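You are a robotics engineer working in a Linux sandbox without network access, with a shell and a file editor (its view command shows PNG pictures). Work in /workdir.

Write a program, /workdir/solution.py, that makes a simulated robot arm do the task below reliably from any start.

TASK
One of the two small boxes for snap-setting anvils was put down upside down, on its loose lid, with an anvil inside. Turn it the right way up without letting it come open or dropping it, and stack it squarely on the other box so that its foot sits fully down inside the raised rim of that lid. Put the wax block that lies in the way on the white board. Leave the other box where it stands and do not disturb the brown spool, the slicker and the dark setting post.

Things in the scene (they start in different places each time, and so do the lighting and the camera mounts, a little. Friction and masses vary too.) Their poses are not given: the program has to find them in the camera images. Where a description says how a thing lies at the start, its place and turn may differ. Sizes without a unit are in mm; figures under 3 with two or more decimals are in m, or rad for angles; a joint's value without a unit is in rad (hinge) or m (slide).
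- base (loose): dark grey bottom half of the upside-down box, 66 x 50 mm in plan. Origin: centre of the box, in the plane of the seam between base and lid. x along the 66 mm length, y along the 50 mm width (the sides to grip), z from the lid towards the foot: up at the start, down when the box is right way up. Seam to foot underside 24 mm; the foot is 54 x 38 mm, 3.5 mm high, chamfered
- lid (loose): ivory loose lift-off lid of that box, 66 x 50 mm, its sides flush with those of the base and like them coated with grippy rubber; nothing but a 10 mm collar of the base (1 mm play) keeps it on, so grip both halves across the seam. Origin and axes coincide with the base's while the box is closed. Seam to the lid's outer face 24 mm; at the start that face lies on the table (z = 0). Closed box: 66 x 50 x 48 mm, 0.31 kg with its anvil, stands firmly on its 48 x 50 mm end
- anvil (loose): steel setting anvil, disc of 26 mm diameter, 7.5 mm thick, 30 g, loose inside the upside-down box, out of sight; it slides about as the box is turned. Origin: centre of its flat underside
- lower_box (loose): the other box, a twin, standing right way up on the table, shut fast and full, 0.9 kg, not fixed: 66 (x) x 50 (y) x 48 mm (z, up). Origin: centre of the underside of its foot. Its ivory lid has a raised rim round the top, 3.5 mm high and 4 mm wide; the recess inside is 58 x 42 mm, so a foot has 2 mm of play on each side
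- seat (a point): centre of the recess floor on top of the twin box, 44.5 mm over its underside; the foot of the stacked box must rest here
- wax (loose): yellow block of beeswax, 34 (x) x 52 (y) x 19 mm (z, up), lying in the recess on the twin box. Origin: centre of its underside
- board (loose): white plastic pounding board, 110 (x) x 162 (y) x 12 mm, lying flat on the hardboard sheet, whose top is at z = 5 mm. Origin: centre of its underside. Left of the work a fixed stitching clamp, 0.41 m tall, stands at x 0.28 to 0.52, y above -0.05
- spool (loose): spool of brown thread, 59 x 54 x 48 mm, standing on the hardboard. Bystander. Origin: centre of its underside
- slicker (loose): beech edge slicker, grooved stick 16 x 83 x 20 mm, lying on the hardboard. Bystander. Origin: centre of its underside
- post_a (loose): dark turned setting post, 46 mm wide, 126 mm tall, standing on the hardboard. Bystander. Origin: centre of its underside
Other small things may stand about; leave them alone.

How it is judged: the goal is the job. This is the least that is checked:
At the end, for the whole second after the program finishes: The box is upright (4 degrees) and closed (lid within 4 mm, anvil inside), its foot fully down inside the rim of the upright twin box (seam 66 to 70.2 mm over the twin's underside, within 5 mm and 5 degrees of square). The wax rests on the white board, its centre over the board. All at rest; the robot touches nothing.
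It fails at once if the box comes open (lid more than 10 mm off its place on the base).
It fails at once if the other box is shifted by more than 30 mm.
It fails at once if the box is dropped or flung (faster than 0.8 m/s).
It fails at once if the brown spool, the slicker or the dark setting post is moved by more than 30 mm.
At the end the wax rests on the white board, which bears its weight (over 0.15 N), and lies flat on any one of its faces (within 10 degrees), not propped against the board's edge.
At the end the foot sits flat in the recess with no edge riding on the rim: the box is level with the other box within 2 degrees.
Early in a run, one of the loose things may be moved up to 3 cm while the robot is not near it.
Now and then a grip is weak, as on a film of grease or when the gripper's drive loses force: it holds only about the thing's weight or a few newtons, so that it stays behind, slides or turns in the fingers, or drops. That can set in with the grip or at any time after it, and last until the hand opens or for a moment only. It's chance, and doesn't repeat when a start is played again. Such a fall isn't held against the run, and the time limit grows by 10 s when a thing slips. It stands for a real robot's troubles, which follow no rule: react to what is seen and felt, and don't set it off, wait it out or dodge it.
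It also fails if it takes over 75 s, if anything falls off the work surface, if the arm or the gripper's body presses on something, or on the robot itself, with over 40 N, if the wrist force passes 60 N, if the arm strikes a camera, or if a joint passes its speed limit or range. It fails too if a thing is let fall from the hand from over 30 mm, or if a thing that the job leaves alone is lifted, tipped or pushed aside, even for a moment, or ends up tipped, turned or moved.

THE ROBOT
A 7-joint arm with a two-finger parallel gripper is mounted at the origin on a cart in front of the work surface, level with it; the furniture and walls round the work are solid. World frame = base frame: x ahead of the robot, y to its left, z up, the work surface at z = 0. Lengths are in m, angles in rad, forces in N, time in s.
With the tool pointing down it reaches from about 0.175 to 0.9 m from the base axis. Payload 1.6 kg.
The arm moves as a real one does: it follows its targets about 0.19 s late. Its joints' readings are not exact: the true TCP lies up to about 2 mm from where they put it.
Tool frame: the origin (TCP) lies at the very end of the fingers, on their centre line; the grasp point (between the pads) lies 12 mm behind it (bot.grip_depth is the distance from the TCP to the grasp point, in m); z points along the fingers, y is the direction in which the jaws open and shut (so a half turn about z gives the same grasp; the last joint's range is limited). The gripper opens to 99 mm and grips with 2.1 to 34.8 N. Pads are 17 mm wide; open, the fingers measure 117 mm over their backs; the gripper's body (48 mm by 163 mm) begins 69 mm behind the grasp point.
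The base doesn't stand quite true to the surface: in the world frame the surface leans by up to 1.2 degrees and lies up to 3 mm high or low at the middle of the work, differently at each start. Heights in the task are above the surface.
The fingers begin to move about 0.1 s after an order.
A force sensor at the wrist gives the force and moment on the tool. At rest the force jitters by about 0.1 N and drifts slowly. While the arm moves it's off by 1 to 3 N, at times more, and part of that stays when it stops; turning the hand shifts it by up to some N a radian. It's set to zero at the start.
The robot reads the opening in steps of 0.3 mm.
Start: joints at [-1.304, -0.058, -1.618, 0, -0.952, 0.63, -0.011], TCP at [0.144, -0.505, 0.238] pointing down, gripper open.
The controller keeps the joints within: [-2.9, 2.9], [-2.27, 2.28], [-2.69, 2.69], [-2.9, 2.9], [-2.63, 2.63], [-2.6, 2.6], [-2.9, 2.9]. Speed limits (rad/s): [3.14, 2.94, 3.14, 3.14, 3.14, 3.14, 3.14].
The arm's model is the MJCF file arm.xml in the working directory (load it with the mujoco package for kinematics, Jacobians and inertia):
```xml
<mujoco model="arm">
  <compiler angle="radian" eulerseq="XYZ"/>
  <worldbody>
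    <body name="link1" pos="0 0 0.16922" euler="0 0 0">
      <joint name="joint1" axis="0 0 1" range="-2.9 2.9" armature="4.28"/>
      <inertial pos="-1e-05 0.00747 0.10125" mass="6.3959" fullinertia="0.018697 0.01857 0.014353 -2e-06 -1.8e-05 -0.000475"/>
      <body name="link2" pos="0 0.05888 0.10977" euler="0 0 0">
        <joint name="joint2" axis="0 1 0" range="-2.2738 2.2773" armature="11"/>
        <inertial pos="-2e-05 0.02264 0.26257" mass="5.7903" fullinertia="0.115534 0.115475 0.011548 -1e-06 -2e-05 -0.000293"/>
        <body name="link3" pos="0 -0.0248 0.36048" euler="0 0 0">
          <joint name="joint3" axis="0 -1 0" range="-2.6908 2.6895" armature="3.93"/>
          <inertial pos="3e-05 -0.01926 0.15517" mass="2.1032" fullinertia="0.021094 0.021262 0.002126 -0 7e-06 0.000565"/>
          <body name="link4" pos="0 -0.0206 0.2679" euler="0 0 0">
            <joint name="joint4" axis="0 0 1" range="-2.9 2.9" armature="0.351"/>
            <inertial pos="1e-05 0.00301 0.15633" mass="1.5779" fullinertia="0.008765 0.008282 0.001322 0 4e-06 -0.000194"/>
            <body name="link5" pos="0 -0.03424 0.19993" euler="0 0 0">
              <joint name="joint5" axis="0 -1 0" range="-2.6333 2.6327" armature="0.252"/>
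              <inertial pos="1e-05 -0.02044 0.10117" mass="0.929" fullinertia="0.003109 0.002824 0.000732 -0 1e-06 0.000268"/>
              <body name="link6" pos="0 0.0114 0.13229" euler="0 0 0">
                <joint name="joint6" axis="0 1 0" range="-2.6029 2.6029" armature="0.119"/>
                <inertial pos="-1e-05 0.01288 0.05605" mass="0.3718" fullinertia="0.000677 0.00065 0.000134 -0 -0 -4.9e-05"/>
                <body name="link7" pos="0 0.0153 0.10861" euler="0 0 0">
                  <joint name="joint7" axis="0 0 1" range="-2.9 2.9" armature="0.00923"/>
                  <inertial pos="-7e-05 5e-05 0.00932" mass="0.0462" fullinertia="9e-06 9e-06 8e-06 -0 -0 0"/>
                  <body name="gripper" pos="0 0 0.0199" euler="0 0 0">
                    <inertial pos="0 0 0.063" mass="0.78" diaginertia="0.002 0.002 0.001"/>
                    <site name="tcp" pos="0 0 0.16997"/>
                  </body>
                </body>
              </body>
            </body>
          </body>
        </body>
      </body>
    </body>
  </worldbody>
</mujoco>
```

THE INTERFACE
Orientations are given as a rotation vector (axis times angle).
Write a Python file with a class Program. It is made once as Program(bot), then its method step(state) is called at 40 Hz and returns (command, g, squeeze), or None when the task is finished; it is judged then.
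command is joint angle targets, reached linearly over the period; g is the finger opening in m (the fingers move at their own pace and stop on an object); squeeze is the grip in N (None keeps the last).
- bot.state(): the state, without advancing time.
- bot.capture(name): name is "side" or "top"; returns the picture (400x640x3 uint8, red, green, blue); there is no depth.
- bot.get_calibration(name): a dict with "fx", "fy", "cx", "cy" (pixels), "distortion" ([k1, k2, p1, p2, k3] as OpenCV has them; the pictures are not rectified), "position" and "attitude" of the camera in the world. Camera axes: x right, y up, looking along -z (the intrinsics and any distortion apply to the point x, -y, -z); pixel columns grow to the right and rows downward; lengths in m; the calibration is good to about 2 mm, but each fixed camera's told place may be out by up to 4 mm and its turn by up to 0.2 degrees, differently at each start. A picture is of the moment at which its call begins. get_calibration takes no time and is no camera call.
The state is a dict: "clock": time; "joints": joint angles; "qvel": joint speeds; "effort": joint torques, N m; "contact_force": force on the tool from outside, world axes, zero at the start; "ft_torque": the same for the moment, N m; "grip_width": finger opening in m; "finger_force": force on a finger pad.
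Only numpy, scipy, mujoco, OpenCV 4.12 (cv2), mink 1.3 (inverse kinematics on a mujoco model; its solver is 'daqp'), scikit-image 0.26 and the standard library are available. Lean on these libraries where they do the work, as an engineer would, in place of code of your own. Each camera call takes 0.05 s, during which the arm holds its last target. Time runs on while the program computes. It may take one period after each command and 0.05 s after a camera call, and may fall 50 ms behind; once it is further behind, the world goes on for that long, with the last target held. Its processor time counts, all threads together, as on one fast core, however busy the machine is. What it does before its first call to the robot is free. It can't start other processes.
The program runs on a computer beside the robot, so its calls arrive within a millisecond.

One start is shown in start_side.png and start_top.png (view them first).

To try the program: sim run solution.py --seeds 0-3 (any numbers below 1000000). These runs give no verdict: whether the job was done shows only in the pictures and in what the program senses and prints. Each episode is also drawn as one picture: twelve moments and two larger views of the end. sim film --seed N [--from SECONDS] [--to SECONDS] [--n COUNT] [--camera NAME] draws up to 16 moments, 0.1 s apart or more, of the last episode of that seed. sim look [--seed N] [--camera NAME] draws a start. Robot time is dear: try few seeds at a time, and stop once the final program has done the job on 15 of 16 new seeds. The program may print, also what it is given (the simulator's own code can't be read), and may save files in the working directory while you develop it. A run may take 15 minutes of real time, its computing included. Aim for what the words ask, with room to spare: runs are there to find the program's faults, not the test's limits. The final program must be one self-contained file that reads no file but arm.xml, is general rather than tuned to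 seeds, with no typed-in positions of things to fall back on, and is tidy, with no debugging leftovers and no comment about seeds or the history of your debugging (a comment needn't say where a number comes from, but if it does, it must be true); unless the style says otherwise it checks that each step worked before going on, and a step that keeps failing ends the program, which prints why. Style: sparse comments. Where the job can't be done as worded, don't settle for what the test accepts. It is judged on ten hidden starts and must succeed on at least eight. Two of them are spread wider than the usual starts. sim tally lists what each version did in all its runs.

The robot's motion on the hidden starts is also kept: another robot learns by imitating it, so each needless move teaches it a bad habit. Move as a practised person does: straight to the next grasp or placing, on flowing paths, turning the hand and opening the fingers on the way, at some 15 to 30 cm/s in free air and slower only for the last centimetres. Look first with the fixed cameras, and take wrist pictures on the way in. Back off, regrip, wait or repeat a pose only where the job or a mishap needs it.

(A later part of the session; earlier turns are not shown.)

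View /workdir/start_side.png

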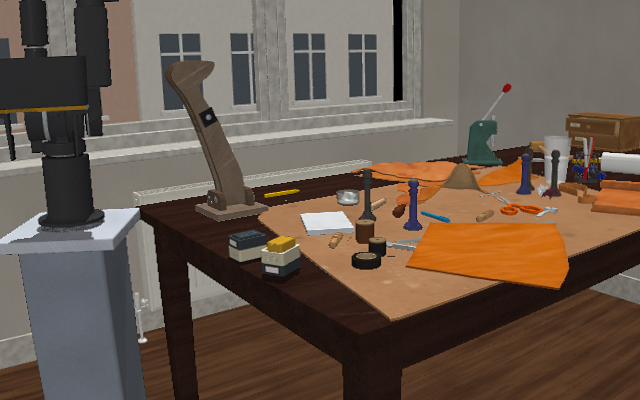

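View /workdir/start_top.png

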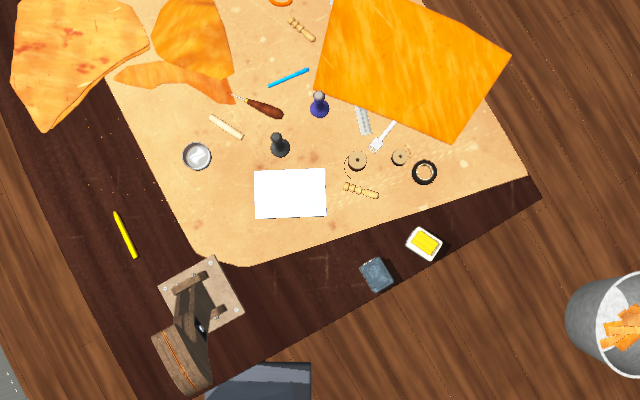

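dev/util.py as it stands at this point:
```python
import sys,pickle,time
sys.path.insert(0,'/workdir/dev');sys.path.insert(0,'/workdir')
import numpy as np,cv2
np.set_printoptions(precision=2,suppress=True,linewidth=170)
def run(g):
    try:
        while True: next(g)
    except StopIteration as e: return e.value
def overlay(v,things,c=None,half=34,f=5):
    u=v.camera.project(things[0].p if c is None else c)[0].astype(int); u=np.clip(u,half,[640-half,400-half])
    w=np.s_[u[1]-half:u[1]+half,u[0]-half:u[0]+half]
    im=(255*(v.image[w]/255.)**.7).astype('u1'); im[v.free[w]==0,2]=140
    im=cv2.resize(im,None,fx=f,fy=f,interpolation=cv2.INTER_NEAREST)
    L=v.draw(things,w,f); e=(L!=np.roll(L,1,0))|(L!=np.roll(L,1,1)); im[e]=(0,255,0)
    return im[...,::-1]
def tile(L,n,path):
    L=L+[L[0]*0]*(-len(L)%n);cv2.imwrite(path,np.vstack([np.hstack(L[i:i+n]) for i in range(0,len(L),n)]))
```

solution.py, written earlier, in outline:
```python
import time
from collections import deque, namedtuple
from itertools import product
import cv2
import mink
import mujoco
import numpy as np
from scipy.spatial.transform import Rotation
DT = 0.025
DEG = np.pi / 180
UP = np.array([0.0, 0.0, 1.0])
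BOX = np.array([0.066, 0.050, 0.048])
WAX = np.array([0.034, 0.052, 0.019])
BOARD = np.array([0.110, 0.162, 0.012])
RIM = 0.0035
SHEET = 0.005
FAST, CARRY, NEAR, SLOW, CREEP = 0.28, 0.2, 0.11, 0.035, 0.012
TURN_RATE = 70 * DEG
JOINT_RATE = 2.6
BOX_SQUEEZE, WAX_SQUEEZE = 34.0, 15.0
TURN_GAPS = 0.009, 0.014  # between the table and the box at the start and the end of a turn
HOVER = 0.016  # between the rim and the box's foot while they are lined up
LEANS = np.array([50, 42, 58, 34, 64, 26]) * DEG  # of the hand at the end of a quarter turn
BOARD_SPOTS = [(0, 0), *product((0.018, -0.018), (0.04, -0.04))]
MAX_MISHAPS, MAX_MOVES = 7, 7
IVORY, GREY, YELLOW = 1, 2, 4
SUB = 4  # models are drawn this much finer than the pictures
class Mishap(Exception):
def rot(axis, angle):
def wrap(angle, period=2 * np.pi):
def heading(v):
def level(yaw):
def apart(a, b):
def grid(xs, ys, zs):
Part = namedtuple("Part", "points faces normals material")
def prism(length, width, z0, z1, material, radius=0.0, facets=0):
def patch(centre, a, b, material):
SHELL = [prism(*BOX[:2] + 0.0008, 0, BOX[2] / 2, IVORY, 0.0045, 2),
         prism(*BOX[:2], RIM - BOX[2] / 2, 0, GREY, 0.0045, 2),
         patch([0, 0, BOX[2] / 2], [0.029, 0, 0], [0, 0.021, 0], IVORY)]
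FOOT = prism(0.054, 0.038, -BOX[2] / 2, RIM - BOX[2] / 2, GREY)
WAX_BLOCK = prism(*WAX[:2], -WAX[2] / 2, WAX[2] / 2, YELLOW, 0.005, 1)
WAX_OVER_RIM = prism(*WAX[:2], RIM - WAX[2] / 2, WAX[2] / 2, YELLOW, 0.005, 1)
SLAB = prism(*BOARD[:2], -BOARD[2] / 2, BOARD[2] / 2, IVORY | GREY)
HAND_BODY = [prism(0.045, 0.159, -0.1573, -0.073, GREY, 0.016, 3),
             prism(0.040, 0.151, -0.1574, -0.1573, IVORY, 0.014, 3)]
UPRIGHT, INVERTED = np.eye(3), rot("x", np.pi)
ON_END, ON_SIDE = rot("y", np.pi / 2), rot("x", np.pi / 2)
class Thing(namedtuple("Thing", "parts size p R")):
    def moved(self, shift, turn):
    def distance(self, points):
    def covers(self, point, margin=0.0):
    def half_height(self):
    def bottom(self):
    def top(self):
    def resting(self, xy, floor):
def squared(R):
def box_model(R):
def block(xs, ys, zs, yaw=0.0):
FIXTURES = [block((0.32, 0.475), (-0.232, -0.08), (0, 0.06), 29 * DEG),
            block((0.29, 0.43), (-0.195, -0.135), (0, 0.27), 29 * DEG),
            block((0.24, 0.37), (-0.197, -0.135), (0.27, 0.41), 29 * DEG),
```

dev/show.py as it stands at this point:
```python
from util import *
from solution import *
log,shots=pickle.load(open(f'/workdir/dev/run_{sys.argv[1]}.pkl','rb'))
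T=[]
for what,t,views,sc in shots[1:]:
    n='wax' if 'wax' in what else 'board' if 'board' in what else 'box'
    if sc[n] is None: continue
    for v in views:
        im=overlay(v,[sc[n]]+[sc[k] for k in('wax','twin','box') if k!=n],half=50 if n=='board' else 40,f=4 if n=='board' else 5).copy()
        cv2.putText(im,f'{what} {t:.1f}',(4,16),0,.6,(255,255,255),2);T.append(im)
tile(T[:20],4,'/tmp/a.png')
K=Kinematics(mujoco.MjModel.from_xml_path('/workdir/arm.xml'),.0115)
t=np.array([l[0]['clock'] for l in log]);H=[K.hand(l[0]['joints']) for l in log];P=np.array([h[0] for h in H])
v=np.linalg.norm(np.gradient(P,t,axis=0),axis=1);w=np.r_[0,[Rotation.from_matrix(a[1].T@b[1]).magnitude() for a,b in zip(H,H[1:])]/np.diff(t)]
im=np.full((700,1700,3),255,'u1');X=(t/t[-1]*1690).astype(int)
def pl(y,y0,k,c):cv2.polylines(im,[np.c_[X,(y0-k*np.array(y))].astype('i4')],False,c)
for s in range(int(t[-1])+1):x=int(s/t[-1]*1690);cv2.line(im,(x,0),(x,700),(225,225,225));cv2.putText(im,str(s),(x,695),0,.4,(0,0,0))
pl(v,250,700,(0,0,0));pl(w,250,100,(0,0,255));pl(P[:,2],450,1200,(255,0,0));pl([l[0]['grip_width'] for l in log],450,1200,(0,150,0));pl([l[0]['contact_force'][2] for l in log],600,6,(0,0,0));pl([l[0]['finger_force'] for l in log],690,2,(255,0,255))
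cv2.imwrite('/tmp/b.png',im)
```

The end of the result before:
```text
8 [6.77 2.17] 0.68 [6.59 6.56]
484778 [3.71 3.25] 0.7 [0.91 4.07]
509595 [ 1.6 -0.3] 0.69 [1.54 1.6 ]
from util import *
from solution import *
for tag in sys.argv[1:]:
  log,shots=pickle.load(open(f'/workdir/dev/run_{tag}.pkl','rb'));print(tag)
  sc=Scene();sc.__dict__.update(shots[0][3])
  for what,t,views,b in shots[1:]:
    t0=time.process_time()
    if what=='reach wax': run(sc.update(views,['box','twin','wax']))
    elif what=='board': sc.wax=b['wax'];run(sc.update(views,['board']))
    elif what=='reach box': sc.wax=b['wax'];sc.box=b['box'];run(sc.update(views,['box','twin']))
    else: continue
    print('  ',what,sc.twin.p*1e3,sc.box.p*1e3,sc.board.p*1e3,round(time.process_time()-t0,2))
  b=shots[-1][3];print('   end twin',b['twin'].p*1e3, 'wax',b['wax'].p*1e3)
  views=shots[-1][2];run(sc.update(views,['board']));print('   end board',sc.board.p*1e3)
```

```bash
cd /workdir/dev && cat > inj.py <<'E'
import sys
sys.path.insert(0,'/workdir/dev');sys.dont_write_bytecode=True
import numpy as np, wrap as W, solution as S
class Base(W.Program):
    mode=None; t0=None; done=False
    def line_up(s):
        r=yield from super().line_up()
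        if s.mode=='rim' and not s.done:
            s.done=True; r=r+np.r_[.0045*S.hand_attitude(r)[:,1],0,0]
        return r
    def step(s,st):
        if s.t0 is None and s.hold:
            p,R=s.arm.hand(st['joints']);th=s.hold.seen_from(p,R);d=S.apart(p,s.plan.grip)
            if (s.mode=='wax' and s.plan.name=='wax' and d>.07 or
                s.mode=='turn' and s.plan.name=='box' and -.55<th.R[2,2]<-.3 or
                s.mode=='carry' and s.plan.name=='box' and th.R[2,2]>.9 and d>.05): s.t0=st['clock'];s.keep=st;s.note('INJECT')
        on=s.t0 is not None and st['clock']<s.t0+(.6 if s.mode!='wax' else .2)
        if on: st=dict(st,finger_force=s.keep['finger_force'])
        if on and s.mode=='wax': st=dict(st,grip_width=s.keep['grip_width'])
        r=super().step(st)
        if on and r: r=(r[0],s.plan.width+(.008 if s.mode=='wax' else .001),2.1)
        return r
E
for m in rim wax turn carry; do printf "import sys\nsys.path.insert(0,'/workdir/dev')\nimport inj\nclass Program(inj.Base):\n    mode='$m'\n" > inj_$m.py; done; cd ..
sim run dev/inj_rim.py --seeds 40 | cut -c1-230; sim run dev/inj_wax.py --seeds 41 | cut -c1-230;  sim run dev/inj_turn.py --seeds 42 | cut -c1-230;  sim run dev/inj_carry.py --seeds 43 | cut -c1-230
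```

```text
seed 40: ran (20.3 s)
  peaks (forces smoothed over 0.04 s; joint_speed as a share of its limit): {'wrist_N': 8.22, 'joint_speed': 0.41}
  printed:
    Done: the box is stacked and the wax is on the board.
    tag 503887
    1.95 cal [array([5. , 6.6, 0.7]), array([-4.2, -0.8, -4.8])]
    2.12 reach wax [ 433.6 -228.4   57.3] yaw -58.3 twin [ 433.3 -229.3   27.3] yaw 34.1 [ 425.2 -236.1   65.  -149.6   25. ] [ 643.9 -106.2   37.5 -149.6   25. ] ag 0.83
    5.85 touch 0.2
    7.67 reach box [ 506.  -360.6   27.9] yaw 44.1 twin [ 433.  -229.3   27.1] yaw 33.9 [ 506.  -360.6   28.  -135.9  -40. ] [ 506.  -360.6   37.  -135.9   50. ] ag 0.92
    9.53 lift w 3.4
    11.45 touch 6.2
    11.97 reach box [ 505.6 -360.3   36.9] yaw 44.1 twin [ 433.  -229.3   27.6] yaw 34.1 [ 506.6 -360.4   43.2 -135.8  -40. ] [ 433.  -229.3   71.6 -146.1   50. ] ag 0.90
    14.28 lift w 2.8
    16.80 lineup [ 433.7 -229.8   78.5 -145.8   50. ] d [-0.7  0.4 -5.9] ag 0.86
    17.68 touch 1.1
    19.00 end off [ 1.  -1.4  0. ] tilt 1.2 [ 434.9 -229.9   72.7] yaw 34.2 twin [ 433.3 -229.4   28.2] yaw 34.1 wax on board [15.5 24.  15.7]
seed 40 drawn, picture: /workdir/pics/film_81_40.png
1 run
seed 41: ran (29.1 s)
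  peaks (forces smoothed over 0.04 s; joint_speed as a share of its limit): {'wrist_N': 4.04, 'joint_speed': 0.41}
  printed:
    At 4.2 s: the wax slipped out of the fingers.
    At 11.4 s: the wax is not to be seen.
    Backing away, as the wax is not to be seen.
    Backing away, as the wax is not to be seen.
    Backing away, as the wax is not to be seen.
    Backing away, as the wax is not to be seen.
    Backing away, as the wax is not to be seen.
    At 18.4 s: the wax cannot be found again.
    Backing away, as the wax is not to be seen.
    Backing away, as the wax is not to be seen.
    Backing away, as the wax is not to be seen.
    Backing away, as the wax is not to be seen.
    Backing away, as the wax is not to be seen.
    At 20.8 s: the wax cannot be found again.
    Backing away, as the wax is not to be seen.
    Backing away, as the wax is not to be seen.
    Backing away, as the wax is not to be seen.
    Backing away, as the wax is not to be seen.
    Backing away, as the wax is not to be seen.
    At 22.6 s: the wax cannot be found again.
    Backing away, as the wax is not to be seen.
    Backing away, as the wax is not to be seen.
    Backing away, as the wax is not to be seen.
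    Backing away, as the wax is not to be seen.
    Backing away, as the wax is not to be seen.
    At 24.3 s: the wax cannot be found again.
    Backing away, as the wax is not to be seen.
    Backing away, as the wax is not to be seen.
    Backing away, as the wax is not to be seen.
    Backing away, as the wax is not to be seen.
    Backing away, as the wax is not to be seen.
    At 26.1 s: the wax cannot be found again.
    Backing away, as the wax is not to be seen.
    Backing away, as the wax is not to be seen.
    Backing away, as the wax is not to be seen.
    Backing away, as the wax is not to be seen.
    Backing away, as the wax is not to be seen.
    At 27.8 s: the wax cannot be found again.
    Giving up after 8 mishaps, the last being that the wax cannot be found again.
    tag 486125
    2.00 cal [array([2.3, 1.5, 0.3]), array([ 1.2, -0.4, -1. ])]
    2.20 reach wax [ 535.3 -381.1   57.6] yaw -42.7 twin [ 537.3 -382.5   27.6] yaw 49.0 [ 531.4 -385.9   65.  -134.9   25. ] [ 640.  -173.9   37.5 -134.9   25. ] ag 0.62
    3.95 INJECT
    7.83 reach wax [ 558.4 -270.2   15.1] yaw -47.5 twin [ 537.3 -382.5   27.6] yaw 49.0 [ 556.3 -272.2   22.7 -138.4   25. ] [ 656.6 -177.2   34.3 -138.4   25. ] ag 0.79
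    11.07 touch 3.6
seed 41 drawn, picture: /workdir/pics/film_82_41.png
1 run
seed 42: ran (46.28 s)
  peaks (forces smoothed over 0.04 s; joint_speed as a share of its limit): {'wrist_N': 10.14, 'joint_speed': 0.48}
  printed:
    At 11.4 s: the box slipped out of the fingers.
    The box does not sit fully down in the rim.
    At 32.3 s: the box is not to be seen.
    Backing away, as the box is not to be seen.
    Backing away, as the box is not to be seen.
    Backing away, as the box is not to be seen.
    Backing away, as the box is not to be seen.
    Backing away, as the box is not to be seen.
    At 37.2 s: the box cannot be found again.
    Backing away, as the box is not to be seen.
    Backing away, as the box is not to be seen.
    Backing away, as the box is not to be seen.
    Backing away, as the box is not to be seen.
    Backing away, as the box is not to be seen.
    At 38.7 s: the box cannot be found again.
    Backing away, as the box is not to be seen.
    Backing away, as the box is not to be seen.
    Backing away, as the box is not to be seen.
    Backing away, as the box is not to be seen.
    Backing away, as the box is not to be seen.
    At 40.2 s: the box cannot be found again.
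    Backing away, as the box is not to be seen.
    Backing away, as the box is not to be seen.
    Backing away, as the box is not to be seen.
    Backing away, as the box is not to be seen.
    Backing away, as the box is not to be seen.
    At 41.8 s: the box cannot be found again.
    Backing away, as the box is not to be seen.
    Backing away, as the box is not to be seen.
    Backing away, as the box is not to be seen.
    Backing away, as the box is not to be seen.
    Backing away, as the box is not to be seen.
    At 43.3 s: the box cannot be found again.
    Backing away, as the box is not to be seen.
    Backing away, as the box is not to be seen.
    Backing away, as the box is not to be seen.
    Backing away, as the box is not to be seen.
    Backing away, as the box is not to be seen.
    At 44.9 s: the box cannot be found again.
    Giving up after 8 mishaps, the last being that the box cannot be found again.
    tag 484414
    1.98 cal [array([-0.9,  4. , -0. ]), array([-0.7, -0.6, -2.7])]
    2.12 reach wax [ 521.  -409.9   54. ] yaw -21.3 twin [ 523.5 -410.1   24. ] yaw 67.0 [ 521.  -417.8   65.  -110.9   25. ] [ 650.3 -165.8   37.5 -110.9   25. ] ag 0.84
    6.05 touch -1.1
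    8.07 reach box [ 450.  -156.1   27.6] yaw 81.1 twin [ 523.5 -410.1   24. ] yaw 67.0 [ 449.9 -156.    27.5  -99.1   56. ] [ 480.5 -261.7   36.5 -124.1  -34. ] ag 0.91
    10.10 lift w 4.0
    11.10 INJECT
    16.05 reach box [ 485.3 -230.8   36.6] yaw 71.3 twin [ 523.4 -409.9   24.2] yaw 67.0 [ 485.3 -230.8   34.6 -108.8   64. ] [ 523.4 -409.9   68.7 -113.   -26. ] ag 0.91
    18.00 lift w 4.3
    23.00 lineup [ 522.4 -452.3   91.2 -113.   -13. ] d [  0.9  42.4 -21.9] ag 0.81
    24.48 touch -5.6
    25.82 end off [  1.8  -4.2 -25.3] tilt 0.0 [ 527.7 -409.9   43.7] yaw 67.1 twin [ 523.2 -409.9   24.5] yaw 67.0 wax on board [  4.1 -18.1  16.4]
    27.02 reach box [ 523.1 -409.3   26.8] yaw 67.1 twin [ 523.2 -409.9   24.5] yaw 67.0 [ 527.7 -409.9   43.7 -112.9   50. ] [ 523.2 -409.9   69.  -113.    50. ] ag 0.89
    28.95 lift w 8.2
    29.80 lineup [ 523.1 -409.9   73.9 -113.    50. ] d [ 0.  -0.1 -2.5] ag 0.86
    31.18 touch -5.6
    32.33 end off [-0.  -0.  -5.4] tilt 0.0 [ 523.2 -409.9   65.8] yaw 67.0 twin [ 523.2 -409.9   26.7] yaw 67.0 wax on board [  4.1 -18.1  16.4]
seed 42 drawn, picture: /workdir/pics/film_83_42.png
1 run
seed 43: ran (35.85 s)
  peaks (forces smoothed over 0.04 s; joint_speed as a share of its limit): {'wrist_N': 8.08, 'joint_speed': 0.48}
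  printed:
    At 15.3 s: the grip on the box went weak.
    At 18.1 s: the grip on the box went weak.
    At 22.7 s: the grip on the box went weak.
    At 22.9 s: the box slipped out of the fingers.
    Backing away, as the box is not to be seen.
    Backing away, as the box is not to be seen.
    Backing away, as the box is not to be seen.
    Backing away, as the box is not to be seen.
    Backing away, as the box is not to be seen.
    At 29.2 s: the box cannot be found again.
    Backing away, as the box is not to be seen.
    Backing away, as the box is not to be seen.
    Backing away, as the box is not to be seen.
    Backing away, as the box is not to be seen.
    Backing away, as the box is not to be seen.
    At 30.9 s: the box cannot be found again.
    Backing away, as the box is not to be seen.
    Backing away, as the box is not to be seen.
    Backing away, as the box is not to be seen.
    Backing away, as the box is not to be seen.
    Backing away, as the box is not to be seen.
    At 32.7 s: the box cannot be found again.
    Backing away, as the box is not to be seen.
    Backing away, as the box is not to be seen.
    Backing away, as the box is not to be seen.
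    Backing away, as the box is not to be seen.
    Backing away, as the box is not to be seen.
    At 34.5 s: the box cannot be found again.
    Giving up after 8 mishaps, the last being that the box cannot be found again.
    tag 506659
    2.08 cal [array([-1.9,  2.5, -0.2]), array([-4.7,  0.8,  1.4])]
    2.33 reach wax [ 555.3 -438.2   55.4] yaw -28.3 twin [ 556.5 -440.8   25.4] yaw 64.3 [ 556.4 -444.8   65.  -117.7   25. ] [ 654.2 -110.7   37.5 -117.7   25. ] ag 0.77
    6.45 touch -0.7
    8.22 reach box [ 514.5 -338.1   25.4] yaw 46.2 twin [ 556.7 -441.7   25.8] yaw 64.0 [ 514.4 -338.2   25.4 -133.6  -40. ] [ 514.4 -338.2   34.4 -133.6   50. ] ag 0.72
    10.07 lift w 3.5
    12.07 touch 5.1
    12.55 reach box [ 510.9 -337.1   34.6] yaw 45.3 twin [ 556.7 -441.7   25.8] yaw 64.0 [ 514.8 -338.    39.4 -133.5  -40. ] [ 556.7 -441.7   70.3 -116.    50. ] ag 0.87
    14.93 lift w 3.1
    16.60 touch 5.6
    17.45 reach box [ 509.1 -336.8   34.3] yaw 44.4 twin [ 556.6 -441.7   25.8] yaw 64.2 [ 509.2 -337.2   34.4 -135.4  -40. ] [ 556.6 -441.6   70.3 -115.9   50. ] ag 0.89
    18.05 lift w 0.8
    18.73 touch -1.0
    19.60 reach box [ 508.  -335.5   34.2] yaw 44.0 twin [ 556.6 -441.6   25.9] yaw 64.2 [ 508.2 -335.5   34.2 -135.4  -40. ] [ 556.6 -441.6   70.4 -115.8   50. ] ag 0.90
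    20.50 lift w 3.4
    22.10 INJECT
seed 43 drawn, picture: /workdir/pics/film_84_43.png
1 run
```

View /workdir/pics/film_82_41.png

View /workdir/pics/film_83_42.png

View /workdir/pics/film_84_43.png

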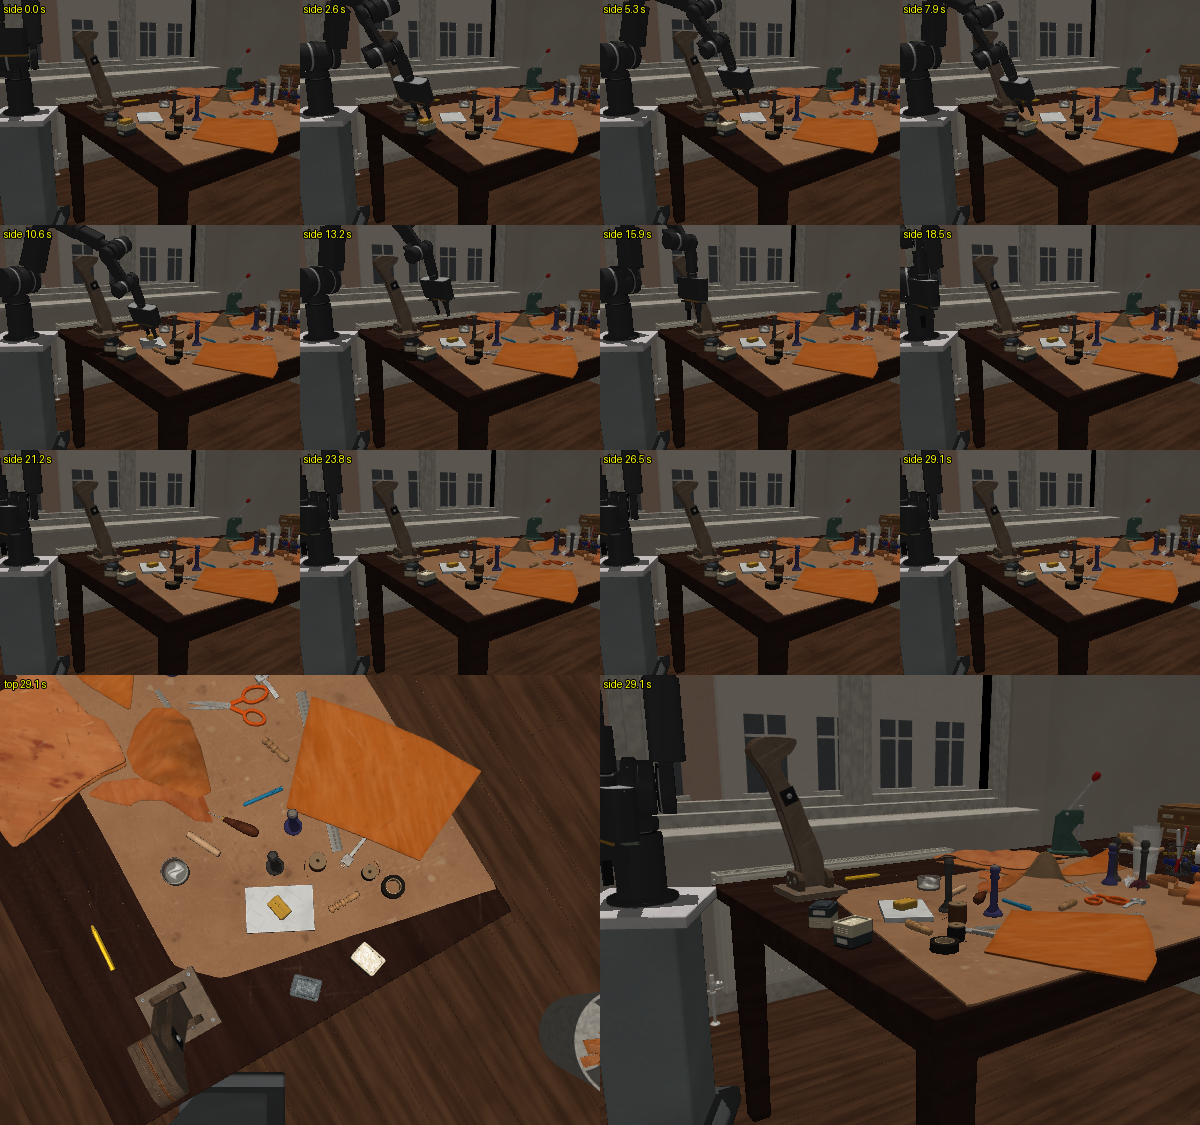

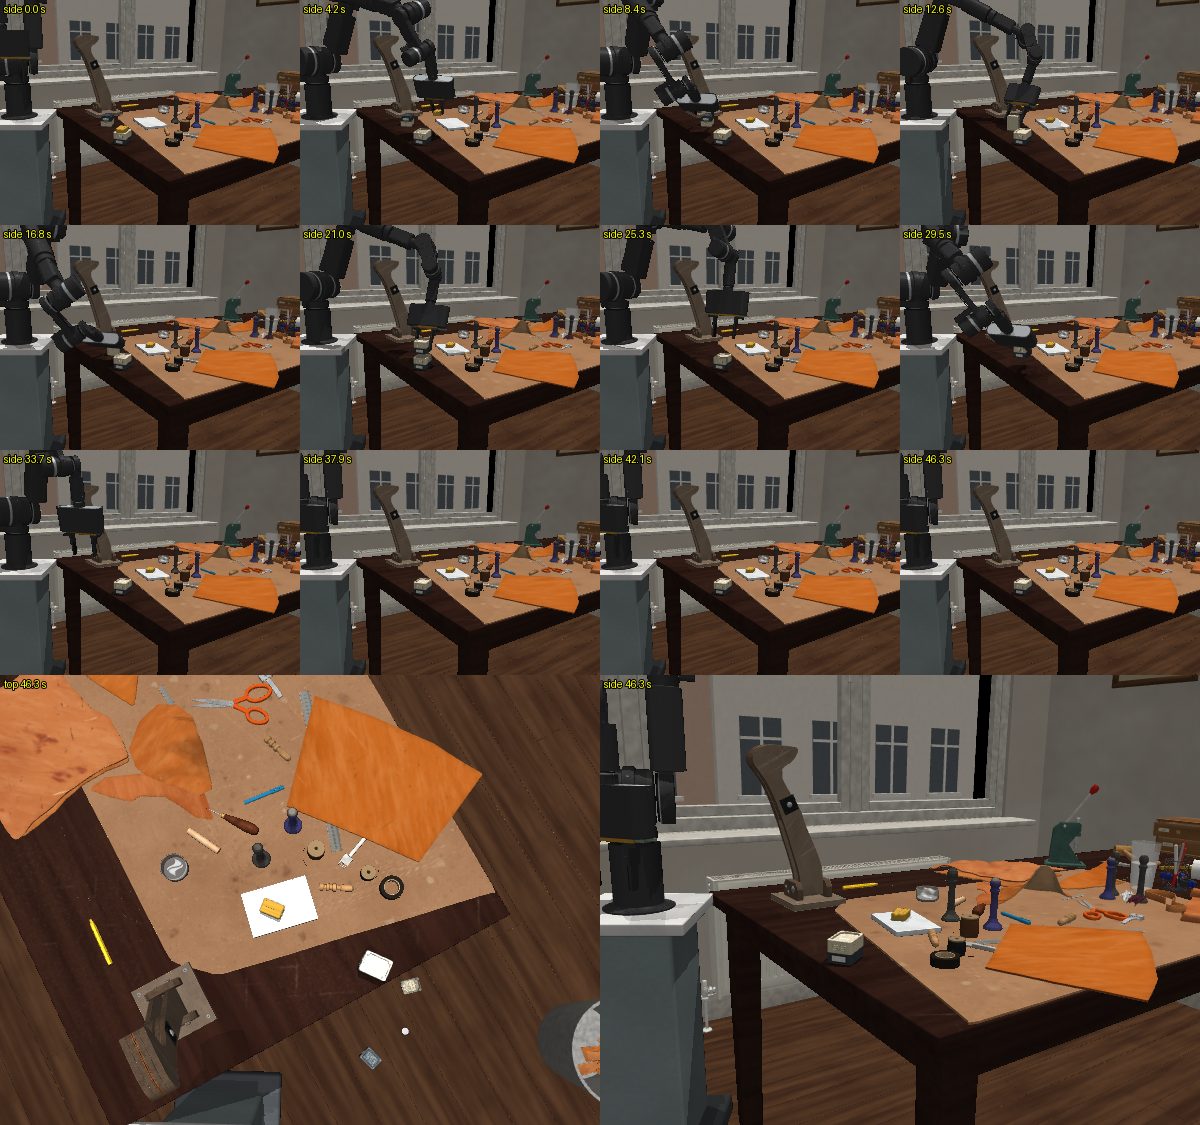

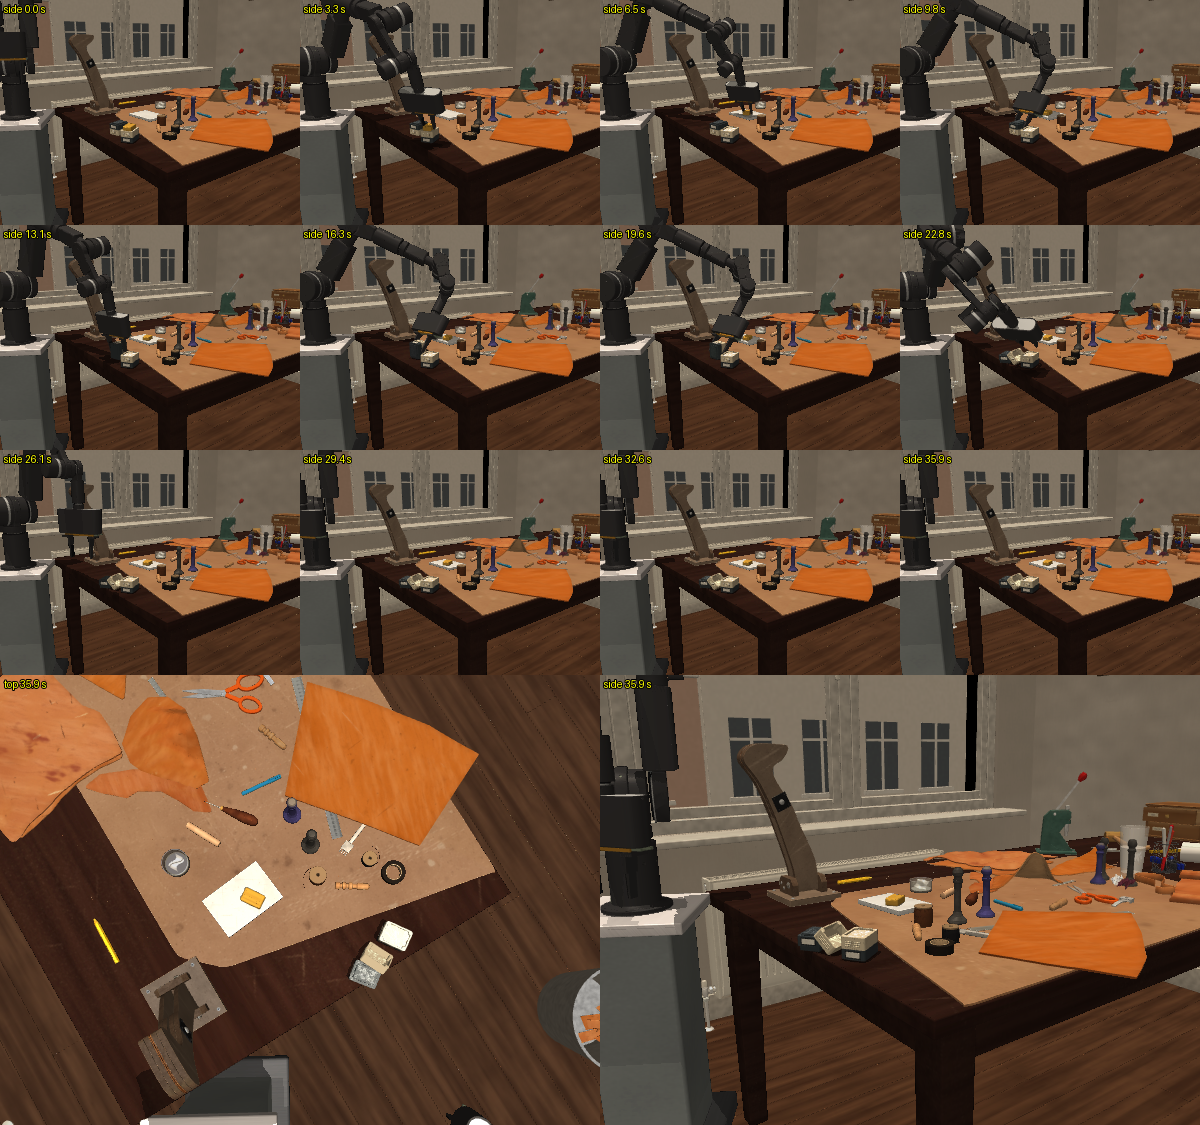

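```bash
cd /workdir && cat dev/show.py; cat > dev/t1.py <<'E'
from util import *
from solution import *
log,shots=pickle.load(open('dev/run_486125.pkl','rb'))
T=[]
for what,t,V,b in shots[:9]:
    if len(V)<2:continue
    w=b['wax'];print(what,t,[v.count(w,[b['twin'],b['box']]) for v in V],w.p)
    for v in V:
        T.append(overlay(v,[w],half=22,f=5))
        u=v.camera.project(w.p)[0].astype(int)
        T.append(cv2.resize(v.material[u[1]-22:u[1]+22,u[0]-22:u[0]+22]*60,None,fx=5,fy=5,interpolation=0)[...,None].repeat(3,2))
V=shots[8][2];w=shots[8][3]['wax']
for v in V:
    u=v.camera.project(w.p)[0].astype(int);print(v.image[u[1]-5:u[1]+6:2,u[0]])
tile(T,4,'/tmp/a.png')
log,shots=pickle.load(open('dev/run_484414.pkl','rb'))
T=[]
for what,t,V,b in shots:
    print(what,t,b['box'].p,b['box'].R[:,2])
    if 7<t<26:
        for v in V:T.append(overlay(v,[b['box'],b['twin']],half=36,f=4))
tile(T,4,'/tmp/b.png')
E
python dev/t1.py
```

View /tmp/a.png

View /tmp/b.png

```text
from util import *
from solution import *
log,shots=pickle.load(open(f'/workdir/dev/run_{sys.argv[1]}.pkl','rb'))
T=[]
for what,t,views,sc in shots[1:]:
    n='wax' if 'wax' in what else 'board' if 'board' in what else 'box'
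    if sc[n] is None: continue
    for v in views:
        im=overlay(v,[sc[n]]+[sc[k] for k in('wax','twin','box') if k!=n],half=50 if n=='board' else 40,f=4 if n=='board' else 5).copy()
        cv2.putText(im,f'{what} {t:.1f}',(4,16),0,.6,(255,255,255),2);T.append(im)
tile(T[:20],4,'/tmp/a.png')
K=Kinematics(mujoco.MjModel.from_xml_path('/workdir/arm.xml'),.0115)
t=np.array([l[0]['clock'] for l in log]);H=[K.hand(l[0]['joints']) for l in log];P=np.array([h[0] for h in H])
v=np.linalg.norm(np.gradient(P,t,axis=0),axis=1);w=np.r_[0,[Rotation.from_matrix(a[1].T@b[1]).magnitude() for a,b in zip(H,H[1:])]/np.diff(t)]
im=np.full((700,1700,3),255,'u1');X=(t/t[-1]*1690).astype(int)
def pl(y,y0,k,c):cv2.polylines(im,[np.c_[X,(y0-k*np.array(y))].astype('i4')],False,c)
for s in range(int(t[-1])+1):x=int(s/t[-1]*1690);cv2.line(im,(x,0),(x,700),(225,225,225));cv2.putText(im,str(s),(x,695),0,.4,(0,0,0))
pl(v,250,700,(0,0,0));pl(w,250,100,(0,0,255));pl(P[:,2],450,1200,(255,0,0));pl([l[0]['grip_width'] for l in log],450,1200,(0,150,0));pl([l[0]['contact_force'][2] for l in log],600,6,(0,0,0));pl([l[0]['finger_force'] for l in log],690,2,(255,0,255))
cv2.imwrite('/tmp/b.png',im)
survey 0.0 [(np.int64(330), np.int64(387), 380.57401046412997), (np.int64(123), np.int64(353), 337.6448994851671)] [ 0.53 -0.38  0.05]
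reach wax 2.2 [(np.int64(339), np.int64(395), 382.3777145051863), (np.int64(146), np.int64(349), 333.2525592856109)] [ 0.54 -0.38  0.06]
survey 4.9 [(np.int64(0), np.int64(0), 398.1958134351298), (np.int64(0), np.int64(293), 302.71439570654184)] [ 0.59 -0.27  0.09]
survey 6.975 [(np.int64(335), np.int64(363), 353.854907064233), (np.int64(40), np.int64(76), 318.24922996084206)] [ 0.56 -0.27  0.02]
reach wax 7.825 [(np.int64(337), np.int64(366), 353.79679241077974), (np.int64(44), np.int64(76), 317.2136730183847)] [ 0.56 -0.27  0.02]
board 10.125 [(np.int64(59), np.int64(347), 399.9500538003631), (np.int64(12), np.int64(88), 266.7250222498551)] [ 0.64 -0.19  0.09]
survey 11.925 [(np.int64(74), np.int64(198), 363.7057894829195), (np.int64(84), np.int64(175), 264.9063256219961)] [ 0.66 -0.18  0.03]
survey 14.075 [(np.int64(0), np.int64(376), 363.7057894829195), (np.int64(104), np.int64(282), 264.9063256219961)] [ 0.66 -0.18  0.03]
survey 15.6 [(np.int64(0), np.int64(376), 363.7057894829195), (np.int64(102), np.int64(282), 264.9063256219961)] [ 0.66 -0.18  0.03]
[[253 231 113]
 [252 228 112]
 [251 226 113]
 [251 227 109]
 [253 231 111]
 [251 227 109]]
[[206 150 106]
 [230 179  59]
 [241 196  61]
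 [247 204  63]
 [136 106  50]
 [132 101  47]]
survey 0.0 [ 0.45 -0.16  0.02] [ 0. -0. -1.]
reach wax 2.125 [ 0.45 -0.16  0.03] [ 0. -0. -1.]
board 4.775 [ 0.45 -0.16  0.03] [ 0. -0. -1.]
reach box 8.075 [ 0.45 -0.16  0.03] [ 0. -0. -1.]
lift 10.1 [ 0.45 -0.16  0.03] [-0.   -0.02 -1.  ]
survey 12.25 [ 0.49 -0.24  0.05] [-0.52 -0.85  0.  ]
survey 14.675 [ 0.49 -0.23  0.03] [-0.32 -0.95  0.  ]
reach box 16.05 [ 0.49 -0.23  0.04] [-0.32 -0.95  0.  ]
lift 18.0 [ 0.48 -0.23  0.04] [-0.32 -0.95  0.03]
lineup 23.0 [ 0.52 -0.4   0.08] [-0. -0.  1.]
end 25.825 [ 0.53 -0.41  0.04] [0. 0. 1.]
reach box 27.025 [ 0.52 -0.41  0.03] [0. 0. 1.]
lift 28.95 [ 0.52 -0.41  0.03] [0. 0. 1.]
lineup 29.8 [ 0.52 -0.41  0.09] [-0. -0.  1.]
end 32.325 [ 0.52 -0.41  0.07] [-0.  0.  1.]
survey 32.7 [ 0.52 -0.41  0.07] [-0.  0.  1.]
survey 34.225 [ 0.52 -0.41  0.07] [-0.  0.  1.]
survey 35.6 [ 0.52 -0.41  0.07] [-0.  0.  1.]
survey 36.825 [ 0.52 -0.41  0.07] [-0.  0.  1.]
survey 37.175 [ 0.52 -0.41  0.07] [-0.  0.  1.]
survey 37.375 [ 0.52 -0.41  0.07] [-0.  0.  1.]
survey 37.7 [ 0.52 -0.41  0.07] [-0.  0.  1.]
```

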